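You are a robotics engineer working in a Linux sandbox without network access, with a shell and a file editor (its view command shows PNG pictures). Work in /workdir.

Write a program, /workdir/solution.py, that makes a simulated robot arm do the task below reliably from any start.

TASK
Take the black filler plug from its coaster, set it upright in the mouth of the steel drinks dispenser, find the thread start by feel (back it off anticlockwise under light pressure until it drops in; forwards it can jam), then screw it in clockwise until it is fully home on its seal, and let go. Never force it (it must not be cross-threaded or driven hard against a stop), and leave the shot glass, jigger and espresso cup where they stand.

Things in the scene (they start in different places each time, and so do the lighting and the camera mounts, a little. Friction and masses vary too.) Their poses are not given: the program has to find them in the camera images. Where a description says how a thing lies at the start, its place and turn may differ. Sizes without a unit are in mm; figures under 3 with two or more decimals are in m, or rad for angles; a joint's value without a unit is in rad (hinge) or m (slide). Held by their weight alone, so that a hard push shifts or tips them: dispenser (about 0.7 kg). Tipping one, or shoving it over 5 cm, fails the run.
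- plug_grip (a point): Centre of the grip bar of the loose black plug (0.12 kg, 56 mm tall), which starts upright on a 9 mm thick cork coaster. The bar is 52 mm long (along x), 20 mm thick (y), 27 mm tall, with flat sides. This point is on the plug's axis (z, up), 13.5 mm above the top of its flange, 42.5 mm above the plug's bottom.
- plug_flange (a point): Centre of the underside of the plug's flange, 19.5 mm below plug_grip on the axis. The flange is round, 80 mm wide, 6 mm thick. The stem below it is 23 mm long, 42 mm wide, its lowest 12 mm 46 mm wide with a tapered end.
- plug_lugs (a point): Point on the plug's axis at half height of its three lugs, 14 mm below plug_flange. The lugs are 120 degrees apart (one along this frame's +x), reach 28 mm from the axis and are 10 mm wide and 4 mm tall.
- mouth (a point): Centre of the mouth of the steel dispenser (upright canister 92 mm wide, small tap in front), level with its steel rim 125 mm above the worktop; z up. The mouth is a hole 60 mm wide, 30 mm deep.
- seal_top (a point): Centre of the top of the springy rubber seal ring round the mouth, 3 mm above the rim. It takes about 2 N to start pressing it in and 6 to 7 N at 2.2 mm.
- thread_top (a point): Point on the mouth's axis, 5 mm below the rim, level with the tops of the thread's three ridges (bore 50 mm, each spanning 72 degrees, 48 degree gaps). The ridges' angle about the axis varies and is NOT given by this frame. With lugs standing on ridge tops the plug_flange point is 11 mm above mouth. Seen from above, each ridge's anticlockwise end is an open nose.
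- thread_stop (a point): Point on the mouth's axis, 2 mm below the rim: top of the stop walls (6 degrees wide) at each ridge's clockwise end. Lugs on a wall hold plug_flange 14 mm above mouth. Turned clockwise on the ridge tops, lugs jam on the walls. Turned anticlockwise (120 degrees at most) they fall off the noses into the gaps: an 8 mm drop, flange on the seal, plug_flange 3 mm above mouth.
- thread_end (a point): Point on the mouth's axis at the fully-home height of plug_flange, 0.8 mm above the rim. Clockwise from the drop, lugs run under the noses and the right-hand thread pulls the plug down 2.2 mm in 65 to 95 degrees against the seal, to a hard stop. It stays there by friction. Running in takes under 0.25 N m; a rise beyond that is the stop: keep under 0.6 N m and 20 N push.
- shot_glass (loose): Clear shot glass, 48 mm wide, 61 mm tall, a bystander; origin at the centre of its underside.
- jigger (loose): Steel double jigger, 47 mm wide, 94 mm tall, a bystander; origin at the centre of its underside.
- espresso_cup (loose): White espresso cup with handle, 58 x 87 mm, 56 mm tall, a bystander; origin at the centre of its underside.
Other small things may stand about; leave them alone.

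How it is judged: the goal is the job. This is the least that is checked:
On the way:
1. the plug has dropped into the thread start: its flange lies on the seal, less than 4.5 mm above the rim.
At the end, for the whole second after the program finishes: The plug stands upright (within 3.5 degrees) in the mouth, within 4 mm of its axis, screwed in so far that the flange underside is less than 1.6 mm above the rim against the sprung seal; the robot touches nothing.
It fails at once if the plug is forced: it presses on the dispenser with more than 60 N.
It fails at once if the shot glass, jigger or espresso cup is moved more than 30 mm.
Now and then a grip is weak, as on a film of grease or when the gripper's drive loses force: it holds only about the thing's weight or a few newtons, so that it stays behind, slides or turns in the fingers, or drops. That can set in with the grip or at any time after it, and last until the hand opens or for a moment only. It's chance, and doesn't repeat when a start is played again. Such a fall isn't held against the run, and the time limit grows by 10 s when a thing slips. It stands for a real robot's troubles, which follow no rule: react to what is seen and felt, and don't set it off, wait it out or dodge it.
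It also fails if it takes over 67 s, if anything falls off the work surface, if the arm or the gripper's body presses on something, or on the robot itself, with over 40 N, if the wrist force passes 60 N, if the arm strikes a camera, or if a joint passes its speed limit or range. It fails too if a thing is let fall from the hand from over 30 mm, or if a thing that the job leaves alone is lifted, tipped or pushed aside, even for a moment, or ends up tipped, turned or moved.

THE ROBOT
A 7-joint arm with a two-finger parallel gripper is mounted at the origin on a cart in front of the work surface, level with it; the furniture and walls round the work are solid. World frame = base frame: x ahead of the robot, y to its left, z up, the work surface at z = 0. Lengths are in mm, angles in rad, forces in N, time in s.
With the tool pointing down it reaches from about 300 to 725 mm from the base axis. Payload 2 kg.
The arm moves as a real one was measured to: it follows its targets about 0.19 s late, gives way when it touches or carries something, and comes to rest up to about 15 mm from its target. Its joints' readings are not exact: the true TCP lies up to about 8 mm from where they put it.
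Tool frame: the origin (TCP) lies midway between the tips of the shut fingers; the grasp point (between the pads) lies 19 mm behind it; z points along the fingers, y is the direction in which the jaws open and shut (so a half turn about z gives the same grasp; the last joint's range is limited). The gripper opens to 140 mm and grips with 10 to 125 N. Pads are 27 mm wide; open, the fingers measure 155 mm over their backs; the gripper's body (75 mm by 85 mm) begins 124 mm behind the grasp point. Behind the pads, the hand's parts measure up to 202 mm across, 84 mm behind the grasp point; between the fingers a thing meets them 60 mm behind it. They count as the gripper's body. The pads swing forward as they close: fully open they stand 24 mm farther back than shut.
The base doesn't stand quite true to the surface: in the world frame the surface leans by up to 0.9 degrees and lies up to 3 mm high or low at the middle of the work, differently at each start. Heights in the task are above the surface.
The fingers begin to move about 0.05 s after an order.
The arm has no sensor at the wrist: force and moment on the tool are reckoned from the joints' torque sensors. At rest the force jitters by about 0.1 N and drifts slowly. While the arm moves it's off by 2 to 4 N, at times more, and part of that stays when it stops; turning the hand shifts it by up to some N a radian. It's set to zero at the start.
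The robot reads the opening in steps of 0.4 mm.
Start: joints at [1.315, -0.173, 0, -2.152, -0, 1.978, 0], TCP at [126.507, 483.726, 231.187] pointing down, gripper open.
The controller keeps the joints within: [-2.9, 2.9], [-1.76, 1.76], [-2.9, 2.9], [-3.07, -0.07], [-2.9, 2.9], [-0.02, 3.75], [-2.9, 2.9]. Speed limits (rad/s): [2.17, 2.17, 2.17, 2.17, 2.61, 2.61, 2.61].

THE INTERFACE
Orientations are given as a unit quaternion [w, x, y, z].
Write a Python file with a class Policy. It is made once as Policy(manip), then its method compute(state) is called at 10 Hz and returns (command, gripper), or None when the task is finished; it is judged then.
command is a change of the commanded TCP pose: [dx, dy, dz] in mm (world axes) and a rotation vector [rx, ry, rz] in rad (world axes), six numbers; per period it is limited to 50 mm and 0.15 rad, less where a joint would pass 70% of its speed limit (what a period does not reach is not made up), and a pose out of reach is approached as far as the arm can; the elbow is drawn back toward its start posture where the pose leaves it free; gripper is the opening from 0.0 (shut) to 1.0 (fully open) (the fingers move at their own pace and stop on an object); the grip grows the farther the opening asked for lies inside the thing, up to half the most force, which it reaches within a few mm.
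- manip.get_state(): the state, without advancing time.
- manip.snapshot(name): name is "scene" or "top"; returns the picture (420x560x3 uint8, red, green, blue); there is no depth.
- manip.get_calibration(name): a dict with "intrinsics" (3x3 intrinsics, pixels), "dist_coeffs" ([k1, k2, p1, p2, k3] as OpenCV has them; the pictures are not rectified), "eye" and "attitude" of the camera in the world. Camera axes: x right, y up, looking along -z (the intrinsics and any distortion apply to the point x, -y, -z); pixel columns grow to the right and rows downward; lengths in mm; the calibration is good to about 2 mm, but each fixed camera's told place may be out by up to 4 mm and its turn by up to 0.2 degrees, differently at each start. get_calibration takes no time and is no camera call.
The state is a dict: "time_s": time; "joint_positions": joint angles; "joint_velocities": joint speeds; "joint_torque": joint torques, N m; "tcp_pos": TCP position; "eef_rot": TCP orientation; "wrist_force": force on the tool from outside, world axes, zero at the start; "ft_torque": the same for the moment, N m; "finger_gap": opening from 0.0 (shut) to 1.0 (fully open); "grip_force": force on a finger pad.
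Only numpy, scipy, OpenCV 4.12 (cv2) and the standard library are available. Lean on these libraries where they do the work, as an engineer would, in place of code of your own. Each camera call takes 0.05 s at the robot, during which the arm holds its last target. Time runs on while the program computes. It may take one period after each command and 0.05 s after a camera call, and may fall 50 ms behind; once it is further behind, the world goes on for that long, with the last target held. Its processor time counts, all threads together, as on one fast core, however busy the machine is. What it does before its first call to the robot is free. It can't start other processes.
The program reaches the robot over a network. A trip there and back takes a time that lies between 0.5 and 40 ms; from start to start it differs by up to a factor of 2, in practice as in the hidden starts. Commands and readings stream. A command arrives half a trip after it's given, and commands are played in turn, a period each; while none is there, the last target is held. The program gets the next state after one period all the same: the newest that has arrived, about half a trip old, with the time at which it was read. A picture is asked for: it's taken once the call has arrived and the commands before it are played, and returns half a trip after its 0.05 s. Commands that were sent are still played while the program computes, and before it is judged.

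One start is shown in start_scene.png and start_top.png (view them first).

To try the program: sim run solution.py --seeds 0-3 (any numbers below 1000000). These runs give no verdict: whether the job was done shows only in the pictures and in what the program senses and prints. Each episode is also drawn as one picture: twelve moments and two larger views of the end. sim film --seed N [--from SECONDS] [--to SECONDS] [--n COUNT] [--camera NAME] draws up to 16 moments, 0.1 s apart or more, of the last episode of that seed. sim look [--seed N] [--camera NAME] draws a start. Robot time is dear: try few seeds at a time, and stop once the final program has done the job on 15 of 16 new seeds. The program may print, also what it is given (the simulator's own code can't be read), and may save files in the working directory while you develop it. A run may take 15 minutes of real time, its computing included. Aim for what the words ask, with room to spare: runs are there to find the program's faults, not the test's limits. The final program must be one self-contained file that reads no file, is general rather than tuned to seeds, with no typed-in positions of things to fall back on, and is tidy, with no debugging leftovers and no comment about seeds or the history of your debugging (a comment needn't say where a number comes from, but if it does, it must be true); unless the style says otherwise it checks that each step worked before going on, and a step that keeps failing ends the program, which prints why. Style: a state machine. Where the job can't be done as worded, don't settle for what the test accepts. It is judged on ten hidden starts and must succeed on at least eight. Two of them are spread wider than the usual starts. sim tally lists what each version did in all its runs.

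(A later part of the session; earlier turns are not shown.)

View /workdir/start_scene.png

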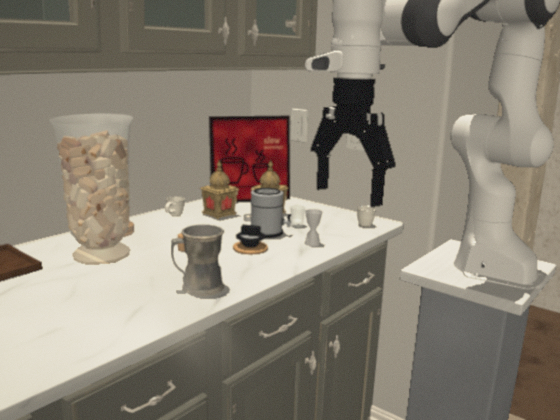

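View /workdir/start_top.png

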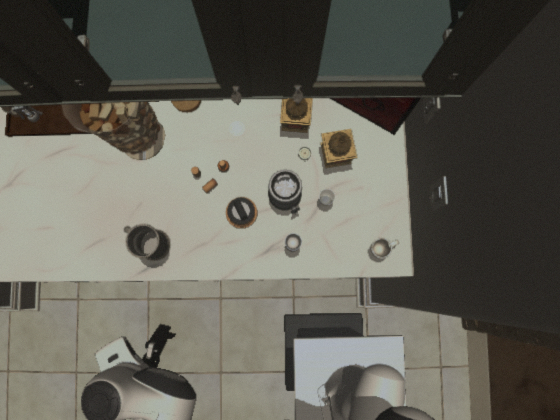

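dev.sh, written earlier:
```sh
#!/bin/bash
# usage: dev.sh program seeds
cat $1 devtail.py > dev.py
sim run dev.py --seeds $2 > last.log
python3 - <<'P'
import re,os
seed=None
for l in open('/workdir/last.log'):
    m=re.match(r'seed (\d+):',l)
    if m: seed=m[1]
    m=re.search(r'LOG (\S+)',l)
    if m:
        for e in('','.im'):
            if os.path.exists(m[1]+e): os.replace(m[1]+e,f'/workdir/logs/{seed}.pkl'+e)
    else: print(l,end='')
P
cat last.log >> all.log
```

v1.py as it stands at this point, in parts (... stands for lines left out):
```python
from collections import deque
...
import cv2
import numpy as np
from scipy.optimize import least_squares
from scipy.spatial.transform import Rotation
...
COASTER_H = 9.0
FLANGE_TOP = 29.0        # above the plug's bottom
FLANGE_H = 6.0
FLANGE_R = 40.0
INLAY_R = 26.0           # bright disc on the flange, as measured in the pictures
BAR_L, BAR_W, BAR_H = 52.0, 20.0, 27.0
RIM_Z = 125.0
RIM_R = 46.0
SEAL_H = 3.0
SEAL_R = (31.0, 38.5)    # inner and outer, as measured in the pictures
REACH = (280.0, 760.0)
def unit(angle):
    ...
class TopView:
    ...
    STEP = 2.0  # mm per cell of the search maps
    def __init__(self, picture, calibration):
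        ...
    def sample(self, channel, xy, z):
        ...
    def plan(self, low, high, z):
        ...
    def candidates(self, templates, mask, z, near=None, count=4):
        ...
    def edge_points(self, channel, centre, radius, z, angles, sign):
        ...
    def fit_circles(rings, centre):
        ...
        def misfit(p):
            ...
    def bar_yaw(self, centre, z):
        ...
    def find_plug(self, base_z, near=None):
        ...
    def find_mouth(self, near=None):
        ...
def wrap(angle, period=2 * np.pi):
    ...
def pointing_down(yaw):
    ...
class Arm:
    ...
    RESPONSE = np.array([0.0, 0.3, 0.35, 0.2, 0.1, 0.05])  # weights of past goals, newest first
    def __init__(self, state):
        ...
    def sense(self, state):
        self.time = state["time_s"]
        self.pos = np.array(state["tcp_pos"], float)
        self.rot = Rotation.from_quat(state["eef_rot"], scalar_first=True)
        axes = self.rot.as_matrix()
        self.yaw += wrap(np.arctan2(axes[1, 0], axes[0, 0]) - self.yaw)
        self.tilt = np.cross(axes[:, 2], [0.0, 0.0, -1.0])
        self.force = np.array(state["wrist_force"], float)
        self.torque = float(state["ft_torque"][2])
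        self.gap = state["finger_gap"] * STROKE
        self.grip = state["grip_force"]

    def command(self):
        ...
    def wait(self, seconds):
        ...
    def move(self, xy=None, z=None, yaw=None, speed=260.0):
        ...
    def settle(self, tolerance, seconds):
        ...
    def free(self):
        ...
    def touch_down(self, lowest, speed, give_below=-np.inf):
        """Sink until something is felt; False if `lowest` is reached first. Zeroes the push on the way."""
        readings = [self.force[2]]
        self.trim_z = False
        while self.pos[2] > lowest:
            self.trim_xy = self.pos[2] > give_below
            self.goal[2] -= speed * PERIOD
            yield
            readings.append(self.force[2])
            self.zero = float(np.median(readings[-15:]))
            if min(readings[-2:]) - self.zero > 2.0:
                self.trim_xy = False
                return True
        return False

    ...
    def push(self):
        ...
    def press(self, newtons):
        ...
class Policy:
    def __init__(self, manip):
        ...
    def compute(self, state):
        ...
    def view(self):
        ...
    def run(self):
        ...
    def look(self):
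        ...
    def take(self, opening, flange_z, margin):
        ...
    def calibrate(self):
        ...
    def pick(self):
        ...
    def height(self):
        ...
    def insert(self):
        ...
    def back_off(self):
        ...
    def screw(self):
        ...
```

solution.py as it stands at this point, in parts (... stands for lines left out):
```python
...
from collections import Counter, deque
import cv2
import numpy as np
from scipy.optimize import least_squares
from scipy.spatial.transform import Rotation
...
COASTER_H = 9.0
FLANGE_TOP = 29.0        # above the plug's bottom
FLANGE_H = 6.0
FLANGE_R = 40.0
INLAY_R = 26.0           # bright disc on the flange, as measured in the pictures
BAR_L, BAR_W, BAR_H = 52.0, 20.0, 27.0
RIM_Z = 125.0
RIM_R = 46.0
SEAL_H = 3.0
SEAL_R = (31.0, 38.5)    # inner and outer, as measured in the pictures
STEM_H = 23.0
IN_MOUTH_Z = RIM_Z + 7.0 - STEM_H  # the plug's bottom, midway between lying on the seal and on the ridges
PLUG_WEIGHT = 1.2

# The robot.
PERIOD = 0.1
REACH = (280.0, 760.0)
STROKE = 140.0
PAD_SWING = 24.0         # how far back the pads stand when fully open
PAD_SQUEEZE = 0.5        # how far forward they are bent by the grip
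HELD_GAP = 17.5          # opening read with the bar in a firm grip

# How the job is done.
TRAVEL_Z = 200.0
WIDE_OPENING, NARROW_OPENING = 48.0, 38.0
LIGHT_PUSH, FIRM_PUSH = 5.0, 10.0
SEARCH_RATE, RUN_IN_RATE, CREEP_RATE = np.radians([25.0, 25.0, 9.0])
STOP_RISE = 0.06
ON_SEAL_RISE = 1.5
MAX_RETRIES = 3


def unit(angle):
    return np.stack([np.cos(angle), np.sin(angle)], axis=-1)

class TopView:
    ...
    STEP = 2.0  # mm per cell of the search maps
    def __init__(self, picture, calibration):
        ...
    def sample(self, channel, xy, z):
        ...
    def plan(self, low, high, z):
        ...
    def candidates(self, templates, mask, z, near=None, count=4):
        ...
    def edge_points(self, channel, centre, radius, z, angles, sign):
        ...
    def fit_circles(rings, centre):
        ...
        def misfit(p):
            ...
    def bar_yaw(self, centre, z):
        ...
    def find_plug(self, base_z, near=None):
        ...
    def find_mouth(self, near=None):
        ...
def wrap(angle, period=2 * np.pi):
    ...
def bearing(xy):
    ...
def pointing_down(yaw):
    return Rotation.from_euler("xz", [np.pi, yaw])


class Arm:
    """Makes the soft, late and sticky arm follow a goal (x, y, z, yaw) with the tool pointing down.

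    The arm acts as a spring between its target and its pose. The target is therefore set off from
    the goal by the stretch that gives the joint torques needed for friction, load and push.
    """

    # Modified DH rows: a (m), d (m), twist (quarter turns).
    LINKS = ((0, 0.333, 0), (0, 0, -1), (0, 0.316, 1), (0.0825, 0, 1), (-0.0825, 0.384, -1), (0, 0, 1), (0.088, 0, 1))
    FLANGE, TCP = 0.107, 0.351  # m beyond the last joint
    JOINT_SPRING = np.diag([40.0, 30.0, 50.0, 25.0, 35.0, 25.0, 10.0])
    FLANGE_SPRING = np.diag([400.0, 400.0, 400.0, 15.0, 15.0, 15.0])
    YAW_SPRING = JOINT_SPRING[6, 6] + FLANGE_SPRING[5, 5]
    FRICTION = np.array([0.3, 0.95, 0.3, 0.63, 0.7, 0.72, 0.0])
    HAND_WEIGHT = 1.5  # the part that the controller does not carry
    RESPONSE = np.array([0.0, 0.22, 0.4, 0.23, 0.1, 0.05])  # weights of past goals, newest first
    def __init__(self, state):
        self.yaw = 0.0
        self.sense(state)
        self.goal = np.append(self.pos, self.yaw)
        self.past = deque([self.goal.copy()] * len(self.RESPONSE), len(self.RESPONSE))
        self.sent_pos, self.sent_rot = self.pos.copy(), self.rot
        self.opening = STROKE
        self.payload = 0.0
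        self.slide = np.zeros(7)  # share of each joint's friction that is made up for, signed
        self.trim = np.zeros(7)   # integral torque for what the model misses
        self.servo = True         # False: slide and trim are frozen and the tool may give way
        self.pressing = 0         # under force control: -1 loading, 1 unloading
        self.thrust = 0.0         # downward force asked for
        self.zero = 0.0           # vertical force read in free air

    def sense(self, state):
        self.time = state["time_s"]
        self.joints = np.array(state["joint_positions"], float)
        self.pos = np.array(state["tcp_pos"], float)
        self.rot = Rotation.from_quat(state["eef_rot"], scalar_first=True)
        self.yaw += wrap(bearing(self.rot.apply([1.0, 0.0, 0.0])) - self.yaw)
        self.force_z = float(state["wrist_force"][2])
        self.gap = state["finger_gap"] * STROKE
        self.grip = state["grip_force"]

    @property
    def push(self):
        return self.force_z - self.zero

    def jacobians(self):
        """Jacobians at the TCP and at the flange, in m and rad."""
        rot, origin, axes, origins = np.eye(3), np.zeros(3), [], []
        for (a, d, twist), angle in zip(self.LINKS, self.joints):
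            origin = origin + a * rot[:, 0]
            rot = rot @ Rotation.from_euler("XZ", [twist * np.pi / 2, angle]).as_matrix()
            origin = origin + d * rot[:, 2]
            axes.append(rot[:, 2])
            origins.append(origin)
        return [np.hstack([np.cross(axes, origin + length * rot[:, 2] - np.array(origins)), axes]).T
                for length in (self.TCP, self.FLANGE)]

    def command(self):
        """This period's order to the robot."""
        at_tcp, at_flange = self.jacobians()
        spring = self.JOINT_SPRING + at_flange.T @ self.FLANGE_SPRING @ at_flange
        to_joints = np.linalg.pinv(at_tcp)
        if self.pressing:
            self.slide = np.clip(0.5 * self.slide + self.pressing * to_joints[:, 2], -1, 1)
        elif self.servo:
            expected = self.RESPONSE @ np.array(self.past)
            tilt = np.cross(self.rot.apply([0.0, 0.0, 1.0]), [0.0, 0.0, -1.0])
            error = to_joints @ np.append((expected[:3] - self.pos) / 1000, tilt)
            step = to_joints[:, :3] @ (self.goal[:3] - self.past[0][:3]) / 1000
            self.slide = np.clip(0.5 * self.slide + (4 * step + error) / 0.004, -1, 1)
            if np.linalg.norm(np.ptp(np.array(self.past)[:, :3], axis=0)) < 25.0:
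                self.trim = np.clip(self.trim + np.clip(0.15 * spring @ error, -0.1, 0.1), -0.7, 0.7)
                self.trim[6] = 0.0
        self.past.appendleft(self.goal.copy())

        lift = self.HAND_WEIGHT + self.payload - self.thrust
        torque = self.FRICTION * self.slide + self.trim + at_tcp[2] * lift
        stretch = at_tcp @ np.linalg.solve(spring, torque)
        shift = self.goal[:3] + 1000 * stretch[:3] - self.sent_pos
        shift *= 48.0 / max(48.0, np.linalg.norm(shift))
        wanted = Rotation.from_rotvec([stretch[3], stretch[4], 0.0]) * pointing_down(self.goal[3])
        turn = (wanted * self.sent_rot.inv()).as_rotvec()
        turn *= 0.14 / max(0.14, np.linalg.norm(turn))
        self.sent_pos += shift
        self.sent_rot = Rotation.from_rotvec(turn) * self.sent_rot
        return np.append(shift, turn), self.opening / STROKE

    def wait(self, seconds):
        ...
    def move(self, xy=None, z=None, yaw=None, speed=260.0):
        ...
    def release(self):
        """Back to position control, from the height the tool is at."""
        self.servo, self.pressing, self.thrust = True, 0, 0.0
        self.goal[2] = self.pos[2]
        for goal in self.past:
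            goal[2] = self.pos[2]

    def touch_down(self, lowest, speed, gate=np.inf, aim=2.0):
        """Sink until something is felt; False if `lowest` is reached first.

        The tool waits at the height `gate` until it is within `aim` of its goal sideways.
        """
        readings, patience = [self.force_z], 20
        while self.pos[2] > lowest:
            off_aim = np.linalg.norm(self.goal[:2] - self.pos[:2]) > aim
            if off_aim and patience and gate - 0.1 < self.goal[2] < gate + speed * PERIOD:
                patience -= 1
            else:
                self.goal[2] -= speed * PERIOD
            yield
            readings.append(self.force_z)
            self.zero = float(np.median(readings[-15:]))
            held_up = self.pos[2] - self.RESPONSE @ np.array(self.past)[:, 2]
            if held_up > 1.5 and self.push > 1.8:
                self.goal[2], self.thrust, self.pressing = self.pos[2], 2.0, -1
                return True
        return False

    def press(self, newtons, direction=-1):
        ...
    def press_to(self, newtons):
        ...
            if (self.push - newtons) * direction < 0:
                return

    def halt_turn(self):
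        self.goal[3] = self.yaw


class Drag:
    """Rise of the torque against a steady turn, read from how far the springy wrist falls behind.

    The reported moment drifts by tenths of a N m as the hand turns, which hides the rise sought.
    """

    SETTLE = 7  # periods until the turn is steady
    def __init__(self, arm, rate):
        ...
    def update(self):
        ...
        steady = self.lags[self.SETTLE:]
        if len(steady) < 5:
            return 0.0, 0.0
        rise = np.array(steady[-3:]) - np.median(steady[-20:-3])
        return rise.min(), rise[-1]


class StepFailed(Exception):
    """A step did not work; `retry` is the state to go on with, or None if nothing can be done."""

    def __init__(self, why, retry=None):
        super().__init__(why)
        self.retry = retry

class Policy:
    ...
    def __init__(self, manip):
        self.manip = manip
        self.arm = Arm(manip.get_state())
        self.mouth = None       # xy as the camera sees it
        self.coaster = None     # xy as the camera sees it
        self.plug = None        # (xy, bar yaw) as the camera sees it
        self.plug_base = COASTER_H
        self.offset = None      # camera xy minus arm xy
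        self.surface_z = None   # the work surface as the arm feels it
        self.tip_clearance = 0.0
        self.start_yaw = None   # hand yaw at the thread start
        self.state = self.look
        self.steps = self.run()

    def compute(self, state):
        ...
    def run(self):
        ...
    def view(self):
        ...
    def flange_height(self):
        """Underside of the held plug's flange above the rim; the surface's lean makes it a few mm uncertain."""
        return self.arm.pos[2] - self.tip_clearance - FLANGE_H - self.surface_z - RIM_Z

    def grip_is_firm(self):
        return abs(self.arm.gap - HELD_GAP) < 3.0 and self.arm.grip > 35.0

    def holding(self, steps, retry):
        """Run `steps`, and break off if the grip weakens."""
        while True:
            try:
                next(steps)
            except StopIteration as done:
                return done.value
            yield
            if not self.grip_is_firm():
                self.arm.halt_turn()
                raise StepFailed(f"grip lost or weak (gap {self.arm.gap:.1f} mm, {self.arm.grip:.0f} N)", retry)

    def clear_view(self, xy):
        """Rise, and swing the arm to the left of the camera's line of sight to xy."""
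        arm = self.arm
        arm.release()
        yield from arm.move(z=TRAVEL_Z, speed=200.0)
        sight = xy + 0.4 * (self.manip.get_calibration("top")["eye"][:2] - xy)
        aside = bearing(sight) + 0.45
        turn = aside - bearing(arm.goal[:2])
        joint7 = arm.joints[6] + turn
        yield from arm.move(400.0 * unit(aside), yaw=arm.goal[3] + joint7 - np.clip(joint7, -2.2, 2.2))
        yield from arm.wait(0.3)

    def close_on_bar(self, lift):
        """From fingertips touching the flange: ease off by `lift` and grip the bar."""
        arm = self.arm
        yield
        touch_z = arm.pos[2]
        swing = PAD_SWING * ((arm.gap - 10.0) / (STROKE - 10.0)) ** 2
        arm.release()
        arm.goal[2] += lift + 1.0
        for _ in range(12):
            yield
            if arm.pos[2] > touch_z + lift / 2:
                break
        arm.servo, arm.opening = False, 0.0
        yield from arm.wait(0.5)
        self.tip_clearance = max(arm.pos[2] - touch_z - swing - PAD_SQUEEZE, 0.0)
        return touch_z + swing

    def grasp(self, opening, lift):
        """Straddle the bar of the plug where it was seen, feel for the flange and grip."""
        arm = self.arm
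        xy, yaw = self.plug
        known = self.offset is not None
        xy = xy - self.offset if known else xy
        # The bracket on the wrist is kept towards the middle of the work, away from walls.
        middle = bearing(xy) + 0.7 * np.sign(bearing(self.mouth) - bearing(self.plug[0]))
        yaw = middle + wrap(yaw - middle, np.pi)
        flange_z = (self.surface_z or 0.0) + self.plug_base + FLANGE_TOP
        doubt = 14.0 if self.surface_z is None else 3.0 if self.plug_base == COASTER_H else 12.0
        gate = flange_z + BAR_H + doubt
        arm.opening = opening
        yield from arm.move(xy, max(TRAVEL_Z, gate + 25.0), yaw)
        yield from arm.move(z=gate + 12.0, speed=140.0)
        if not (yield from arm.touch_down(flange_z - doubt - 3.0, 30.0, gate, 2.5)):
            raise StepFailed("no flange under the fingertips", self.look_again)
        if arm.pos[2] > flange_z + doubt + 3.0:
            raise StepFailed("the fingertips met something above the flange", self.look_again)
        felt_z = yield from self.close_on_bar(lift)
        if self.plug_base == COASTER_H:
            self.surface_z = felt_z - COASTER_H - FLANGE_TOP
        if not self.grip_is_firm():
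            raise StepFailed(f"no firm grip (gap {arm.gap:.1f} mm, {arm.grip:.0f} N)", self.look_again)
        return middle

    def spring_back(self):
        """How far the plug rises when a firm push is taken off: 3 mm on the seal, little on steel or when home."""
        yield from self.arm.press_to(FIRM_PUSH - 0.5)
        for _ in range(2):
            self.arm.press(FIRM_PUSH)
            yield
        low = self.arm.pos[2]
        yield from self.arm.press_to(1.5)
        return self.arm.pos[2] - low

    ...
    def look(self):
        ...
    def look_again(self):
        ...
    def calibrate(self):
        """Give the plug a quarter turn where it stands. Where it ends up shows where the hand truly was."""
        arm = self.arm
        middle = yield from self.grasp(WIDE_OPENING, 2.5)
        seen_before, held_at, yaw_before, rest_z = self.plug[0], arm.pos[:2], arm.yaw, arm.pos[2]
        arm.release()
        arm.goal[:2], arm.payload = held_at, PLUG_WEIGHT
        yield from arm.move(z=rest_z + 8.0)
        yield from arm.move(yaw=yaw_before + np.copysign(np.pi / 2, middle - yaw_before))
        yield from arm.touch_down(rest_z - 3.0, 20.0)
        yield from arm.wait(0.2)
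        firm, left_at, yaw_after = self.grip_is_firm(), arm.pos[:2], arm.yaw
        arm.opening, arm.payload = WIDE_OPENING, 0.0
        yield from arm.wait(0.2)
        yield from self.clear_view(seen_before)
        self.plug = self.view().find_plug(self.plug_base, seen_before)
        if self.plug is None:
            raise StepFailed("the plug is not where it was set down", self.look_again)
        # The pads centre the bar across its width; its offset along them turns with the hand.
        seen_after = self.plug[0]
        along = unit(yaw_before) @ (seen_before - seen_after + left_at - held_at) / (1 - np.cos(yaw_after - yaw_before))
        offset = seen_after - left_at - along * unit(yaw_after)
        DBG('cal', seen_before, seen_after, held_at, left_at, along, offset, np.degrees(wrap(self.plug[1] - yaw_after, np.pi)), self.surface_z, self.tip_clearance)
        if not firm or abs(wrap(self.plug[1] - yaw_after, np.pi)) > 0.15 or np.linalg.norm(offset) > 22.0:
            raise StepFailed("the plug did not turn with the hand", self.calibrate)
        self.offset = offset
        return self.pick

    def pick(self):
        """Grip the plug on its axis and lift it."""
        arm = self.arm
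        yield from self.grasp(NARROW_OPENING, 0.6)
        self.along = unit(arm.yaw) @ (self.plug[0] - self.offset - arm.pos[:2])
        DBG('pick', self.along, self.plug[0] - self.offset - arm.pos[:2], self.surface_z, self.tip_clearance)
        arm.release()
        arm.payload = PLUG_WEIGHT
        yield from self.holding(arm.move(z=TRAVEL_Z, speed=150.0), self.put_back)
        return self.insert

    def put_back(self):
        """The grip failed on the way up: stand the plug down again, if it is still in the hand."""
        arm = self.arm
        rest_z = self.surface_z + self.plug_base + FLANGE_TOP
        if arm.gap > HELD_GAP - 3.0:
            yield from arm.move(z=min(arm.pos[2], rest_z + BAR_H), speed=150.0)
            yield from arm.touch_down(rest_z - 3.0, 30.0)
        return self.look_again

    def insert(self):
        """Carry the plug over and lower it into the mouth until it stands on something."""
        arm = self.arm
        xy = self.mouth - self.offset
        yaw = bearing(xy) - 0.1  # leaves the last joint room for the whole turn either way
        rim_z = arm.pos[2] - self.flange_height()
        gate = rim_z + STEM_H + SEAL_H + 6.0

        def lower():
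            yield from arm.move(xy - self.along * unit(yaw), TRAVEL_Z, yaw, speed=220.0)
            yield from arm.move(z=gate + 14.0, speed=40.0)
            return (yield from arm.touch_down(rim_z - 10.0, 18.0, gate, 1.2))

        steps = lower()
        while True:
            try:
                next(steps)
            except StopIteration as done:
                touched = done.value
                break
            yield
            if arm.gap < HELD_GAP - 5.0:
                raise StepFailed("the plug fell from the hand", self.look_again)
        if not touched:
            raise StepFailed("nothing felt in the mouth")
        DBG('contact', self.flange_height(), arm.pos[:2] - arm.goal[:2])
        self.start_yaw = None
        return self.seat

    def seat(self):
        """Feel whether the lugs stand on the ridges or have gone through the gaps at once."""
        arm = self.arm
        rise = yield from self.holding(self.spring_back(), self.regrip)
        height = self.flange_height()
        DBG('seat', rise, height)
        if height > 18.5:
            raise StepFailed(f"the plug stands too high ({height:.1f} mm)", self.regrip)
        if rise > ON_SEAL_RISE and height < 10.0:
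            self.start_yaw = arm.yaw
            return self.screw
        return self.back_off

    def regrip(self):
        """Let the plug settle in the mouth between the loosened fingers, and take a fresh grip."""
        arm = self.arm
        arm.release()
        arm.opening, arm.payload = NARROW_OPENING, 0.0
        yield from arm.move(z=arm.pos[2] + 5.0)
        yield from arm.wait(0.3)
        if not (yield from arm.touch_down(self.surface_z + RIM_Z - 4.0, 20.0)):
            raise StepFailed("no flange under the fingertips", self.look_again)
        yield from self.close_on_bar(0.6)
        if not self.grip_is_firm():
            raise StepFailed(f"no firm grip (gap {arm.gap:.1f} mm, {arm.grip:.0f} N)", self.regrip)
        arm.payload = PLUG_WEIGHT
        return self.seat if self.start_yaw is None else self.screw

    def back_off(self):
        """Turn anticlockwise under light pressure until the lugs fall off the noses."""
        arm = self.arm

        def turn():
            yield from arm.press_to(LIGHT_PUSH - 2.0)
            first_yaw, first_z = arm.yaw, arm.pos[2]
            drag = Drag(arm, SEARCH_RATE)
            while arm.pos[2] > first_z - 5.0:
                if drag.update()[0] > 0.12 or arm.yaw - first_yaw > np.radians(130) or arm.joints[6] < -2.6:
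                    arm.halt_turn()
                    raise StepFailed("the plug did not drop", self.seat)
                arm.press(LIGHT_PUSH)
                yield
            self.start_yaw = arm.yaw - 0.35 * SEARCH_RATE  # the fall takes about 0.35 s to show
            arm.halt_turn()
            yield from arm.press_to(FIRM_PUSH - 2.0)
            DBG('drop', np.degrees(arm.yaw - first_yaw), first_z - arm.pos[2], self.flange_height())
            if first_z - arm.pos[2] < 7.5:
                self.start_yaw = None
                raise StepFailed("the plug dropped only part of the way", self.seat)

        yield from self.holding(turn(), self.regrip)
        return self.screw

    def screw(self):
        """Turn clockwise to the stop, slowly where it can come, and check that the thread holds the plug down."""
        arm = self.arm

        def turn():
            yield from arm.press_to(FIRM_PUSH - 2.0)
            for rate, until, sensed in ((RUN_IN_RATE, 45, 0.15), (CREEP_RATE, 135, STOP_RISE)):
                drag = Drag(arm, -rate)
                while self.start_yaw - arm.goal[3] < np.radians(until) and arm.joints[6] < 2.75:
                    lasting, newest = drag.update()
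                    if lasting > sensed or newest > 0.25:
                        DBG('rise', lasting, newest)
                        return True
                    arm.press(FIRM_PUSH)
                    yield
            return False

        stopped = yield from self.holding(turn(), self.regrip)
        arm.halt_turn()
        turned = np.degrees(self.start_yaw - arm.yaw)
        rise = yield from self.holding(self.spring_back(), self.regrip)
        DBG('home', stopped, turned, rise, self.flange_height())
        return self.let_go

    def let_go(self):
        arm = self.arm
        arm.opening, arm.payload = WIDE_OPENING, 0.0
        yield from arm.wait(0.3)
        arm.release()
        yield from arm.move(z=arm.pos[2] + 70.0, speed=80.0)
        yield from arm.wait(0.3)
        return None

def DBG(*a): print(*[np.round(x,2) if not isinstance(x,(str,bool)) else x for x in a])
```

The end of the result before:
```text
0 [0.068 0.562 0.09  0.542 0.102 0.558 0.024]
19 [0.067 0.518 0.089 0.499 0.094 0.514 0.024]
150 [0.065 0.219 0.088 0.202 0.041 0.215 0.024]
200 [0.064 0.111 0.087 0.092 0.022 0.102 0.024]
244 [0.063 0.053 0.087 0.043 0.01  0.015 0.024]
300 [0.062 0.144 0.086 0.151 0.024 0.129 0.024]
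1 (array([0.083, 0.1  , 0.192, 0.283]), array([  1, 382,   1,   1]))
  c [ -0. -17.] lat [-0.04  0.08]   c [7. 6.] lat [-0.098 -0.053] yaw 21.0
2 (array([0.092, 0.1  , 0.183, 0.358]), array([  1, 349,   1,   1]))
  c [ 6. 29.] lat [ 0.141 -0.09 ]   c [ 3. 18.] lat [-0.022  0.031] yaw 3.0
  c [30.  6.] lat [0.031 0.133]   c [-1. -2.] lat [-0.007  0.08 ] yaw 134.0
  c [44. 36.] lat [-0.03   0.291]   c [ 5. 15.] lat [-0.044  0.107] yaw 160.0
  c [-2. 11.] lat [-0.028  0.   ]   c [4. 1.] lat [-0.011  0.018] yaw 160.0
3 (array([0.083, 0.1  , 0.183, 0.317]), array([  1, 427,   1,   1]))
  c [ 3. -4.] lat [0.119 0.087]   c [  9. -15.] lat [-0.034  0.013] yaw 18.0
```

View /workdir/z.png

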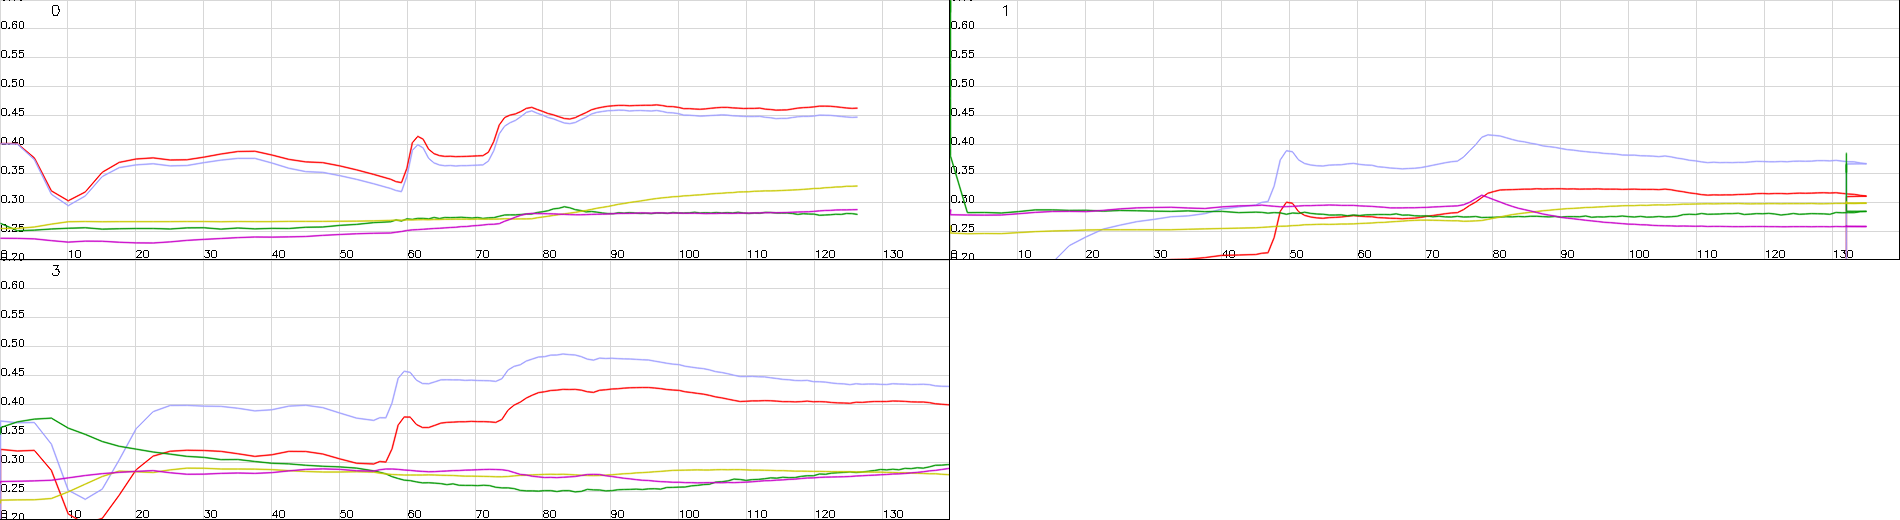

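```bash
cd /workdir; python3 - <<'E'
s=open('solution.py').read()
def rep(a,b):
    global s
    assert s.count(a)==1,(s.count(a),a); s=s.replace(a,b)
def between(a,b,new):
    global s
    i=s.index(a);j=s.index(b,i);s=s[:i]+new+s[j:]
rep('''    YAW_SPRING = JOINT_SPRING[6, 6] + FLANGE_SPRING[5, 5]
''','')
rep('''        self.sent_pos, self.sent_rot = self.pos.copy(), self.rot
''','''        self.sent_pos, self.sent_rot = self.pos.copy(), self.rot
        self.sent = deque([(self.sent_pos, self.sent_rot)] * len(self.RESPONSE), len(self.RESPONSE))
''')
rep('''        self.pressing = 0         # under force control: -1 loading, 1 unloading
''','''        self.pressing = None      # under force control: -1 sinking, 0 staying, 1 rising
''')
rep('''        self.force_z = float(state["wrist_force"][2])
''','''        self.force = np.array(state["wrist_force"], float)
        self.moment = np.array(state["ft_torque"], float)  # about the flange
''')
rep('''        self.grip = state["grip_force"]
''','''        self.grip = state["grip_force"]
        self.jacobian, at_flange = self.jacobians()
        self.spring = self.JOINT_SPRING + at_flange.T @ self.FLANGE_SPRING @ at_flange
        self.to_joints = np.linalg.pinv(self.jacobian)
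''')
s=s.replace('self.force_z','self.force[2]')
rep('''    def jacobians(self):''','''    def wrist_torque(self):
        """Clockwise torque of the last joint, from how far the hand trails its target.

        The reported moment drifts by tenths of a N m as the hand turns; this does not.
        """
        behind = [np.append((pos - self.pos) / 1000, (rot * self.rot.inv()).as_rotvec()) for pos, rot in self.sent]
        return self.spring[6] @ self.to_joints @ (self.RESPONSE @ np.array(behind))

    def jacobians(self):''')
between('''        at_tcp, at_flange = self.jacobians()
        spring''','''        elif self.servo''','''        if self.pressing is not None:
            self.slide = np.clip(0.5 * self.slide + self.pressing * self.to_joints[:, 2], -1, 1)
''')
rep("error = to_joints","error = self.to_joints");rep("step = to_joints","step = self.to_joints");rep("0.15 * spring","0.15 * self.spring")
rep("at_tcp[2] * lift","self.jacobian[2] * lift");rep("at_tcp @ np.linalg.solve(spring,","self.jacobian @ np.linalg.solve(self.spring,")
rep('''        self.sent_pos += shift
        self.sent_rot = Rotation.from_rotvec(turn) * self.sent_rot
''','''        self.sent_pos, self.sent_rot = self.sent_pos + shift, Rotation.from_rotvec(turn) * self.sent_rot
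        self.sent.appendleft((self.sent_pos, self.sent_rot))
''')
rep("= True, 0, 0.0","= True, None, 0.0")
between("class Drag:","class StepFailed",'''class SteadyTurn:
    """Turns the hand at a constant rate and watches for a rise in the torque against it."""

    SETTLE = 7  # periods until the turn is steady

    def __init__(self, arm, rate):
        self.arm, self.rate, self.torques = arm, rate, []

    def blocked(self, rise):
        """Turn on for one period; True once the torque has stayed `rise` higher for a while, or has leapt."""
        self.arm.goal[3] += self.rate * PERIOD
        self.torques.append(-np.sign(self.rate) * self.arm.wrist_torque())
        steady = np.array(self.torques[self.SETTLE:])
        if len(steady) < 7:
            return False
        recent = steady[-4:] - np.median(steady[-20:-4])
        return recent.min() > rise or recent[-1] > TORQUE_LEAP


''')
rep("STOP_RISE = 0.06","STOP_RISE, TORQUE_LEAP = 0.022, 0.15\nNUDGE = 2.5")
between("    def spring_back(self):","    # States",'''    def feel(self):
        """Push firmly and ease off.

        Returns how far the plug springs back (3 mm on the free seal, under 1 mm on steel or when
        screwed home) and where the push is borne, as xy from the plug's axis.
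        """
        arm = self.arm
        lever = np.array([0.0, 0.0, arm.FLANGE - arm.TCP - 0.02])  # from the arm's flange to the lugs
        pushes, moments, heights = [], [], []

        def cycle():
            yield from arm.press_to(FIRM_PUSH - 1.0)
            for _ in range(2):
                arm.press(FIRM_PUSH)
                yield
            yield from arm.press_to(2.0)

        for _ in cycle():
            yield
            pushes.append(arm.push)
            moments.append(arm.moment - np.cross(lever, arm.force))
            heights.append(arm.pos[2])
        slope = np.polyfit(pushes, moments, 1)[0] * 1000
        return heights[-1] - min(heights), np.array([-slope[1], slope[0]])

''')
between("    def seat(self):","    def regrip",'''    def seat(self):
        """Feel what the plug stands on, and ease it off the mouth's edge if a lug may be caught there."""
        arm = self.arm
        nudges = 0
        while True:
            rise, borne_at = yield from self.holding(self.feel(), self.regrip)
            height, springy = self.flange_height(), rise > ON_SEAL_RISE
            DBG('seat', rise, height, borne_at)
            if springy and height < 10.0:
                self.start_yaw = arm.yaw
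                return self.screw
            caught = springy or height > 19.0
            suspect = height > (15.5 if nudges else 11.0) and np.linalg.norm(borne_at) > 12.0 and nudges < 2
            if not caught and not suspect:
                return self.back_off
            if nudges == 2:
                raise StepFailed(f"the plug stands too high ({height:.1f} mm)", self.regrip)
            nudges += 1
            arm.release()
            aside = arm.pos[:2] - NUDGE * unit(bearing(borne_at))
            yield from arm.move(aside, arm.pos[2] + 1.5)
            yield from arm.wait(0.4)
            if not (yield from arm.touch_down(arm.pos[2] - 25.0, 18.0, rezero=False)):
                raise StepFailed("nothing felt in the mouth", self.look_again)

''')
rep("gate=np.inf, aim=2.0):","gate=np.inf, aim=2.0, rezero=True):")
rep("            self.zero = float(np.median(readings[-15:]))","            if rezero:\n                self.zero = float(np.median(readings[-15:]))")
between("        def turn():\n            yield from arm.press_to(LIGHT","    def screw",'''        def turn():
            yield from arm.press_to(LIGHT_PUSH - 1.5)
            first_yaw, first_z = arm.yaw, arm.pos[2]
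            turning = SteadyTurn(arm, SEARCH_RATE)
            while arm.pos[2] > first_z - 4.0:
                if turning.blocked(0.1) or arm.yaw - first_yaw > np.radians(130) or arm.joints[6] < -2.65:
                    arm.halt_turn()
                    raise StepFailed("the plug did not drop", self.seat)
                arm.press(LIGHT_PUSH)
                yield
            arm.halt_turn()
            DBG('drop', np.degrees(arm.yaw - first_yaw))

        yield from self.holding(turn(), self.regrip)
        return self.seat

''')
between("        def turn():\n            yield from arm.press_to(FIRM_PUSH - 2.0)\n            for","        stopped =",'''        def turn():
            yield from arm.press_to(SCREW_PUSH - 2.0)
            for rate, until, rise in ((RUN_IN_RATE, 42, 0.06), (CREEP_RATE, 130, STOP_RISE)):
                turning = SteadyTurn(arm, -rate)
                while self.start_yaw - arm.goal[3] < np.radians(until) and arm.joints[6] < 2.75:
                    if turning.blocked(rise):
                        return True
                    arm.press(SCREW_PUSH, 0)
                    yield
            return False

''')
rep("rise = yield from self.holding(self.spring_back(), self.regrip)","rise, _ = yield from self.holding(self.feel(), self.regrip)")
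rep("LIGHT_PUSH, FIRM_PUSH = 5.0, 10.0","LIGHT_PUSH, SCREW_PUSH, FIRM_PUSH = 4.5, 8.5, 10.0")
rep("yaw = bearing(xy) - 0.1","yaw = bearing(xy) - 0.3")
open('solution.py','w').write(s)
open('e2.py','w').write(s+'''
def screw(self):
    arm=self.arm; yield from arm.press_to(6)
    for k in range(125):
        arm.goal[3]-=np.radians(.9)
        arm.press(10-6*np.cos(k/30*2*np.pi),0); yield
    arm.halt_turn()
    print((yield from self.feel()))
    return self.let_go
Policy.screw=screw
''')
E
sed -i 's/push=a.push/tq=a.wrist_torque(),push=a.push/' devtail.py
python3 - <<'E'
s=open('/workdir/devtail.py').read()
s=s.replace("        try: c=","        s.arm.sense(st); tq=s.arm.wrist_torque()\n        try: c=").replace("tq=a.wrist_torque()","tq=tq")
open('/workdir/devtail.py','w').write(s)
E
./dev.sh e2.py 1-3; python3 - <<'E'
import pickle,numpy as np,cv2
out=[]
for s in '123':
    L=[l for l in pickle.load(open(f'/workdir/logs/{s}.pkl','rb')) if l['tag']=='screw'][12:125]
    im=np.full((700,600,3),255,np.uint8)
    for v in np.arange(.15,.7,.05):cv2.line(im,(0,int(700-(v-.15)*1400)),(600,int(700-(v-.15)*1400)),(215,)*3);cv2.putText(im,'%.2f'%v,(0,int(700-(v-.15)*1400)),0,.4,(0,0,0))
    for f in range(0,20,2):cv2.line(im,(f*30,0),(f*30,700),(215,)*3);cv2.putText(im,str(f),(f*30,695),0,.4,(0,0,0))
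    P=[(int(l['push']*30),int(700-(l['tq']-.15)*1400)) for l in L]
    for i in range(1,len(P)):cv2.line(im,P[i-1],P[i],(int(255-i*2.2),0,int(i*2.2)),2)
    out.append(im)
cv2.imwrite('/workdir/z.png',np.hstack(out))
E
```

View /workdir/z.png

```text
seed 1: ran (45.53 s, 0.13 s of it while the program computed)
  peaks (forces smoothed over 0.04 s; joint_speed as a share of its limit): {'wrist_N': 15.14, 'joint_speed': 0.48}
  printed:
    cal [500.94  22.07] [481.15  23.08] [499.74  22.34] [500.55  22.68] -11.52 [-9.66  6.56] -0.33 3.35 0.53
    pick 0.8 [ 1.1  -0.27] 3.43 0.27
    contact 10.97 [-0.01  0.4 ]
    seat 1.24 11.44 [ 6.44 12.83]
    seat 0.82 11.11 [19.18 -2.44]
    drop 8.42
    seat 2.6 2.7 [22.    5.04]
    (np.float64(0.9125950005445134), array([-3.67790125,  3.57711462]))
seed 2: ran (44.77 s, 0.18 s of it while the program computed)
  peaks (forces smoothed over 0.04 s; joint_speed as a share of its limit): {'wrist_N': 15.16, 'joint_speed': 0.45}
  printed:
    cal [427.08 430.31] [427.76 427.33] [428.04 428.51] [426.71 428.71] 2.62 [-1.5  -0.76] -1.39 5.65 0.02
    pick 0.65 [0.71 0.15] 5.52 0.02
    contact 12.58 [ 0.37 -0.2 ]
    seat 0.7 10.96 [-20.6   12.92]
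    drop 78.91
    seat 3.43 0.6 [15.42  6.36]
    (np.float64(0.902329195494616), array([-11.05730759,   7.35836659]))
seed 3: ran (48.61 s, 0.23 s of it while the program computed)
  peaks (forces smoothed over 0.04 s; joint_speed as a share of its limit): {'wrist_N': 15.96, 'joint_speed': 0.48}
  printed:
    cal [438.13 -46.56] [431.62 -46.87] [437.07 -46.91] [437.71 -47.36] 1.05 [-7.13  0.65] -0.23 -1.06 1.74
    pick 1.33 [1.4  0.35] -1.33 0.26
    contact 19.76 [-0.09  0.25]
    seat 0.81 17.72 [-16.22 -32.97]
    seat 0.59 17.92 [-3.86 -5.61]
    drop 83.43
    seat 2.97 7.75 [12.59 -9.88]
    (np.float64(0.5832267722909137), array([-1.36853297,  7.11472902]))
seed 1 drawn, picture: /workdir/pics/film_24_1.png
seed 2 drawn, picture: /workdir/pics/film_24_2.png
seed 3 drawn, picture: /workdir/pics/film_24_3.png
3 run
```

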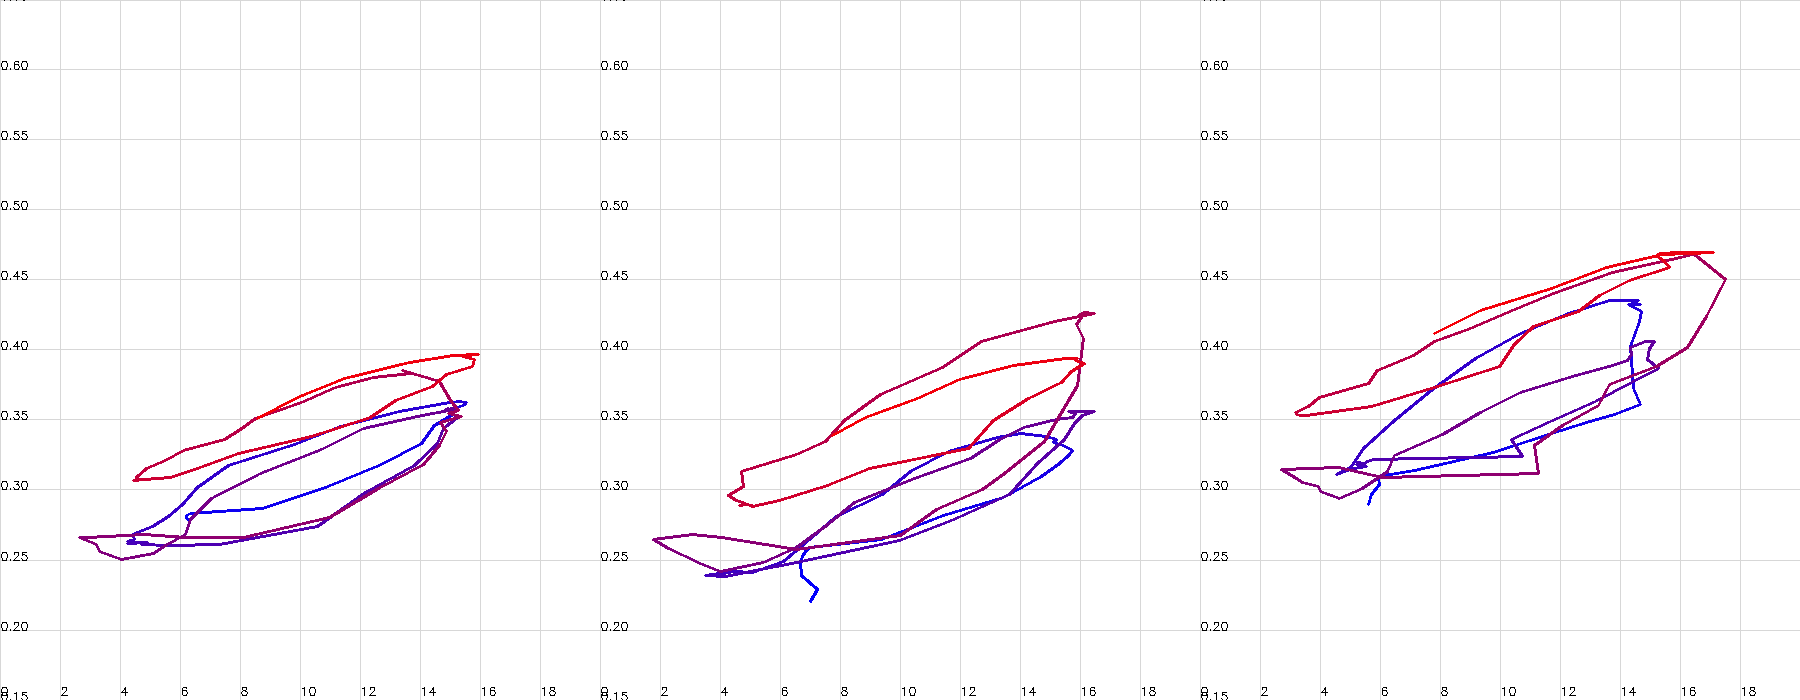

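```bash
cd /workdir; cat > ed.py <<'E'
s=open('/workdir/solution.py').read()
def rep(a,b):
    global s
    assert s.count(a)==1,(s.count(a),a); s=s.replace(a,b)
def between(a,b,new):
    global s
    i=s.index(a);j=s.index(b,i);s=s[:i]+new+s[j:]
def save(): open('/workdir/solution.py','w').write(s)
E
python3 - <<'E'
exec(open('/workdir/ed.py').read())
rep("4.5, 8.5, 10.0","4.5, 7.5, 10.0");rep("48.0, 38.0","56.0, 38.0")
rep("ON_SEAL_RISE = 1.5","ON_SEAL_RISE, HOME_RISE = 1.8, 1.35")
between("    def holding(","    def clear_view",'''    def plug_in_hand(self):
        return self.arm.gap > HELD_GAP - 5.0

    def holding(self, steps, retry, check=None):
        """Run `steps`, and break off if the grip weakens (or `check` fails)."""
        while True:
            try:
                next(steps)
            except StopIteration as done:
                return done.value
            yield
            if not (check or self.grip_is_firm)():
                self.arm.halt_turn()
                raise StepFailed(f"grip lost or weak (gap {self.arm.gap:.1f} mm, {self.arm.grip:.0f} N)", retry)

''')
between("    def close_on_bar","        arm.servo, arm.opening = False",'''    def close_on_bar(self, clearance):
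        """From touching the flange, rise so that the shut tips clear it, and grip. Returns the flange top's z."""
        arm = self.arm
        yield
        touch_z = arm.pos[2]
        swing = PAD_SWING * ((arm.gap - 10.0) / (STROKE - 10.0)) ** 2
        arm.release()
        arm.goal[2] += swing + clearance + 0.5
        for _ in range(12):
            yield
            if arm.pos[2] > arm.goal[2] - 1.3:
                break
''')
rep("opening, lift):","opening, clearance):");rep("self.close_on_bar(lift)","self.close_on_bar(clearance)")
rep("self.grasp(WIDE_OPENING, 2.5)","self.grasp(WIDE_OPENING, 2.0)");rep("self.grasp(NARROW_OPENING, 0.6)","self.grasp(NARROW_OPENING, 0.0)");rep("close_on_bar(0.6)","close_on_bar(0.0)")
rep("if arm.gap > HELD_GAP - 3.0:","if self.plug_in_hand():")
between("        steps = lower()","            raise StepFailed(\"nothing felt in the mouth\")\n        DBG",'''        if not (yield from self.holding(lower(), self.look_again, self.plug_in_hand)):
''')
rep('''        self.start_yaw = None
        return self.seat
''','''        return self.seat
''')
rep("springy and height < 10.0","springy and height < 11.0")
rep("self.start_yaw = arm.yaw\n","self.start_yaw, self.seal_height = arm.yaw, height\n")
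rep('''        self.start_yaw = None   # hand yaw at the thread start
''','''        self.along = 0.0        # the plug's offset from the hand's axis, along the bar
        self.start_yaw = None   # hand yaw with the plug lying on the seal
        self.seal_height = None
        self.last_angle = LAST_STOP + GAP_PLAY  # the stop comes within this turn from start_yaw
''')
rep('''raise StepFailed("no flange under the fingertips", self.look_again)
        yield from self.close_on_bar''','''raise StepFailed("no flange under the fingertips", self.look_again if self.start_yaw is None else None)
        yield from self.close_on_bar''')
rep('''"the plug did not drop", self.seat)''','''"the plug did not drop", self.lift_out)''')
rep('''            DBG('drop',''','''            self.last_angle = LAST_STOP + GAP_PLAY / 2
            DBG('drop',''')
between("    def screw(self):","    def let_go",'''    def lift_out(self):
        """Lift the plug clear to set it in afresh; where it stood is the best guess of the mouth."""
        arm = self.arm
        self.mouth = arm.pos[:2] + self.along * unit(arm.yaw) + self.offset
        arm.release()
        yield from self.holding(arm.move(arm.pos[:2], TRAVEL_Z, speed=60.0), self.look_again, self.plug_in_hand)
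        return self.insert

    def screw(self):
        """Turn clockwise to the stop, slowly where it can come, and check that the thread holds the plug down.

        The push presses the seal in, which unloads the thread. The dispenser's hold on the worktop is
        then only a little stronger than the drag of the seal, so the stop shows as a small, lasting rise.
        """
        arm = self.arm

        def turn():
            yield from arm.press_to(SCREW_PUSH - 2.5)
            if self.start_yaw - arm.yaw > SLOW_FROM:  # resuming: a run-up is needed to feel a rise
                for _ in range(7):
                    arm.goal[3] += SEARCH_RATE * PERIOD
                    arm.press(SCREW_PUSH, 0)
                    yield
            for rate, until, rise in ((RUN_IN_RATE, SLOW_FROM, JAM_RISE), (CREEP_RATE, self.last_angle, STOP_RISE)):
                turning = SteadyTurn(arm, -rate)
                while self.start_yaw - arm.goal[3] < until and arm.joints[6] < JOINT7_LIMIT:
                    if turning.blocked(rise):
                        return True
                    arm.press(SCREW_PUSH, 0)
                    yield
            return False

        stopped = yield from self.holding(turn(), self.regrip)
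        arm.halt_turn()
        turned = self.start_yaw - arm.yaw
        if turned < FIRST_STOP:
            raise StepFailed(f"resistance after only {np.degrees(turned):.0f} degrees", self.screw)
        rise, _ = yield from self.holding(self.feel(), self.regrip)
        drawn_in = self.seal_height - self.flange_height()
        DBG('home', stopped, np.degrees(turned), rise, drawn_in)
        if rise > HOME_RISE or drawn_in < 1.0:
            if not stopped:
                self.last_angle += np.radians(25.0)
            raise StepFailed(f"not home: drawn in {drawn_in:.1f} mm, springs back {rise:.1f} mm", self.screw)
        print(f"Home after {np.degrees(turned):.0f} degrees, stop {'felt' if stopped else 'not felt'}, "
              f"drawn in {drawn_in:.1f} mm.")
        return self.let_go

''')
rep("turning.blocked(0.1)","turning.blocked(JAM_RISE)");rep("arm.joints[6] < -2.65","arm.joints[6] < -JOINT7_LIMIT")
rep("STOP_RISE, TORQUE_LEAP = 0.022, 0.15","STOP_RISE, JAM_RISE, TORQUE_LEAP = 0.022, 0.08, 0.15\nSLOW_FROM, FIRST_STOP, LAST_STOP, GAP_PLAY = np.radians([45.0, 60.0, 102.0, 28.0])")
rep("HELD_GAP =","JOINT7_LIMIT = 2.7\nHELD_GAP =")
rep('''        arm.opening, arm.payload = WIDE_OPENING, 0.0
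        yield from arm.wait(0.3)
        arm.release()
''','''        arm.opening, arm.payload = WIDE_OPENING, 0.0
        yield from arm.wait(0.3)
        arm.release()
''')
save()
E
cat > tq2.py <<'E'
import pickle,numpy as np,cv2,sys
out=[]
for s in sys.argv[1:]:
    L=[l for l in pickle.load(open(f'logs/{s}.pkl','rb')) if l['tag']=='screw']
    if not L: continue
    g=lambda k:np.array([l[k] for l in L]);t=g('time_s')-L[0]['time_s'];H=230;W=640
    im=np.full((H,W,3),255,np.uint8);X=t/13*W;Y=lambda v:H-(v-.15)*H/.4
    for v in np.arange(.2,.55,.05):cv2.line(im,(0,int(Y(v))),(W,int(Y(v))),(215,)*3);cv2.putText(im,'%.2f'%v,(0,int(Y(v))),0,.35,(0,0,0))
    y=np.degrees(g('cy'));y=y[0]-y
    for i in range(0,len(t),10):cv2.line(im,(int(X[i]),0),(int(X[i]),H),(215,)*3);cv2.putText(im,'%d'%y[i],(int(X[i]),H-3),0,.35,(0,0,0))
    z=g('tcp_pos');z=z-np.median(z,0)
    for v,c in((g('tq'),(0,0,255)),(g('push')*.01+.42,(255,120,120)),(z[:,2]*.03+.2,(0,150,0)),(z[:,0]*.01+.2,(0,200,200)),(z[:,1]*.01+.2,(200,0,200))):cv2.polylines(im,[(np.c_[X,Y(v)]*8).astype(np.int32)],False,c,1,cv2.LINE_AA,3)
    cv2.putText(im,s,(W-60,15),0,.5,(0,0,0));im[-1]=0;im[:,-1]=0;out.append(im)
while len(out)%3:out.append(out[0]*0+255)
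cv2.imwrite('z.png',np.vstack([np.hstack(out[i:i+3]) for i in range(0,len(out),3)]))
E
./dev.sh solution.py 4-9; python3 tq2.py 4 5 6 7 8 9
```

View /workdir/z.png

```text
seed 4: ran (38.03 s, 0.16 s of it while the program computed)
  peaks (forces smoothed over 0.04 s; joint_speed as a share of its limit): {'wrist_N': 11.44, 'joint_speed': 0.47}
  printed:
    cal [439.33 411.01] [433.86 405.42] [438.72 411.78] [437.21 412.11] 7.13 [-8.71 -1.99] -0.69 6.99 2.52
    pick 0.75 [1.19 0.19] 6.74 0.7
    contact 15.86 [-0.23 -0.93]
    seat 1.45 15.7 [-12.42  11.57]
    seat 2.38 1.83 [-13.39 -21.75]
    home True 90.47 0.82 1.57
    Home after 90 degrees, stop felt, drawn in 1.6 mm.
seed 5: ran (55.98 s, 0.33 s of it while the program computed)
  peaks (forces smoothed over 0.04 s; joint_speed as a share of its limit): {'wrist_N': 11.84, 'joint_speed': 0.63}
  printed:
    cal [572.78 -26.36] [566.36 -12.12] [572.67 -25.98] [572.24 -26.21] 9.82 [-8.66  4.67] -0.53 0.04 2.47
    18.1 s, pick: no firm grip (gap 19.3 mm, 15 N)
    27.2 s, pick: no firm grip (gap 19.3 mm, 14 N)
    pick 0.75 [0.54 0.61] -0.05 0.13
    contact 18.98 [-0.45  0.6 ]
    seat 0.64 19.22 [  6.87 -10.3 ]
    seat 2.51 5.8 [-4.73 34.5 ]
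    home True 77.44 0.34 1.98
    Home after 77 degrees, stop felt, drawn in 2.0 mm.
seed 6: ran (45.0 s, 0.18 s of it while the program computed)
  peaks (forces smoothed over 0.04 s; joint_speed as a share of its limit): {'wrist_N': 11.87, 'joint_speed': 0.46}
  printed:
    cal [484.28 310.85] [480.2  308.42] [484.63 311.37] [484.79 310.07] 2.7 [-6.28 -3.76] 0.7 6.74 3.45
    16.7 s, pick: no firm grip (gap 19.3 mm, 17 N)
    pick 0.68 [0.7 0.3] 6.52 0.29
    contact 14.77 [ 1.06 -1.4 ]
    seat 0.73 14.7 [ 7.08 19.81]
    seat 0.42 9.98 [-10.32   1.58]
    drop 14.61
    seat 2.7 1.54 [-9.16 -0.  ]
    home True 72.48 0.86 1.79
    Home after 72 degrees, stop felt, drawn in 1.8 mm.
seed 7: ran (38.13 s, 0.14 s of it while the program computed)
  peaks (forces smoothed over 0.04 s; joint_speed as a share of its limit): {'wrist_N': 11.65, 'joint_speed': 0.69}
  printed:
    cal [514.97  42.21] [505.92  49.95] [514.21  42.68] [513.49  42.36] 4.23 [-5.84  3.72] -0.04 3.1 3.53
    pick -0.41 [ 0.76 -0.12] 3.02 0.0
    contact 20.03 [0.62 1.04]
    seat 0.6 20.0 [ 15.49 -12.09]
    seat 0.32 15.33 [-22.47   9.69]
    drop 28.21
    seat 2.97 7.33 [16.71 23.6 ]
    home True 69.64 0.43 2.63
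    Home after 70 degrees, stop felt, drawn in 2.6 mm.
seed 8: ran (34.53 s, 0.18 s of it while the program computed)
  peaks (forces smoothed over 0.04 s; joint_speed as a share of its limit): {'wrist_N': 10.33, 'joint_speed': 0.52}
  printed:
    cal [430.12 270.97] [428.86 266.1 ] [430.21 271.47] [430.1 272.3] 5.53 [-6.   -3.37] -0.24 3.56 3.56
    pick 0.54 [0.84 0.34] 3.3 0.19
    contact 15.77 [0.12 0.09]
    seat 0.66 16.01 [-14.62  20.99]
    seat 3.03 3.2 [15.26 -8.75]
    home True 72.84 0.88 2.18
    Home after 73 degrees, stop felt, drawn in 2.2 mm.
seed 9: ran (37.4 s, 0.22 s of it while the program computed)
  peaks (forces smoothed over 0.04 s; joint_speed as a share of its limit): {'wrist_N': 11.38, 'joint_speed': 0.47}
  printed:
    cal [512.81  78.68] [507.55  82.28] [512.79  79.08] [513.1   79.65] -3.44 [-2.12  2.91] -0.56 3.26 3.48
    pick 0.76 [ 0.79 -0.43] 3.2 0.0
    contact 10.38 [ 0.56 -0.09]
    seat 0.51 10.39 [-5.75  4.63]
    drop 63.01
    seat 3.71 2.81 [ 16.81 -12.99]
    home True 73.14 0.99 2.74
    Home after 73 degrees, stop felt, drawn in 2.7 mm.
seed 4 drawn, picture: /workdir/pics/film_30_4.png
seed 5 drawn, picture: /workdir/pics/film_30_5.png
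seed 6 drawn, picture: /workdir/pics/film_30_6.png
seed 7 drawn, picture: /workdir/pics/film_30_7.png
seed 8 drawn, picture: /workdir/pics/film_30_8.png
seed 9 drawn, picture: /workdir/pics/film_30_9.png
6 run
```

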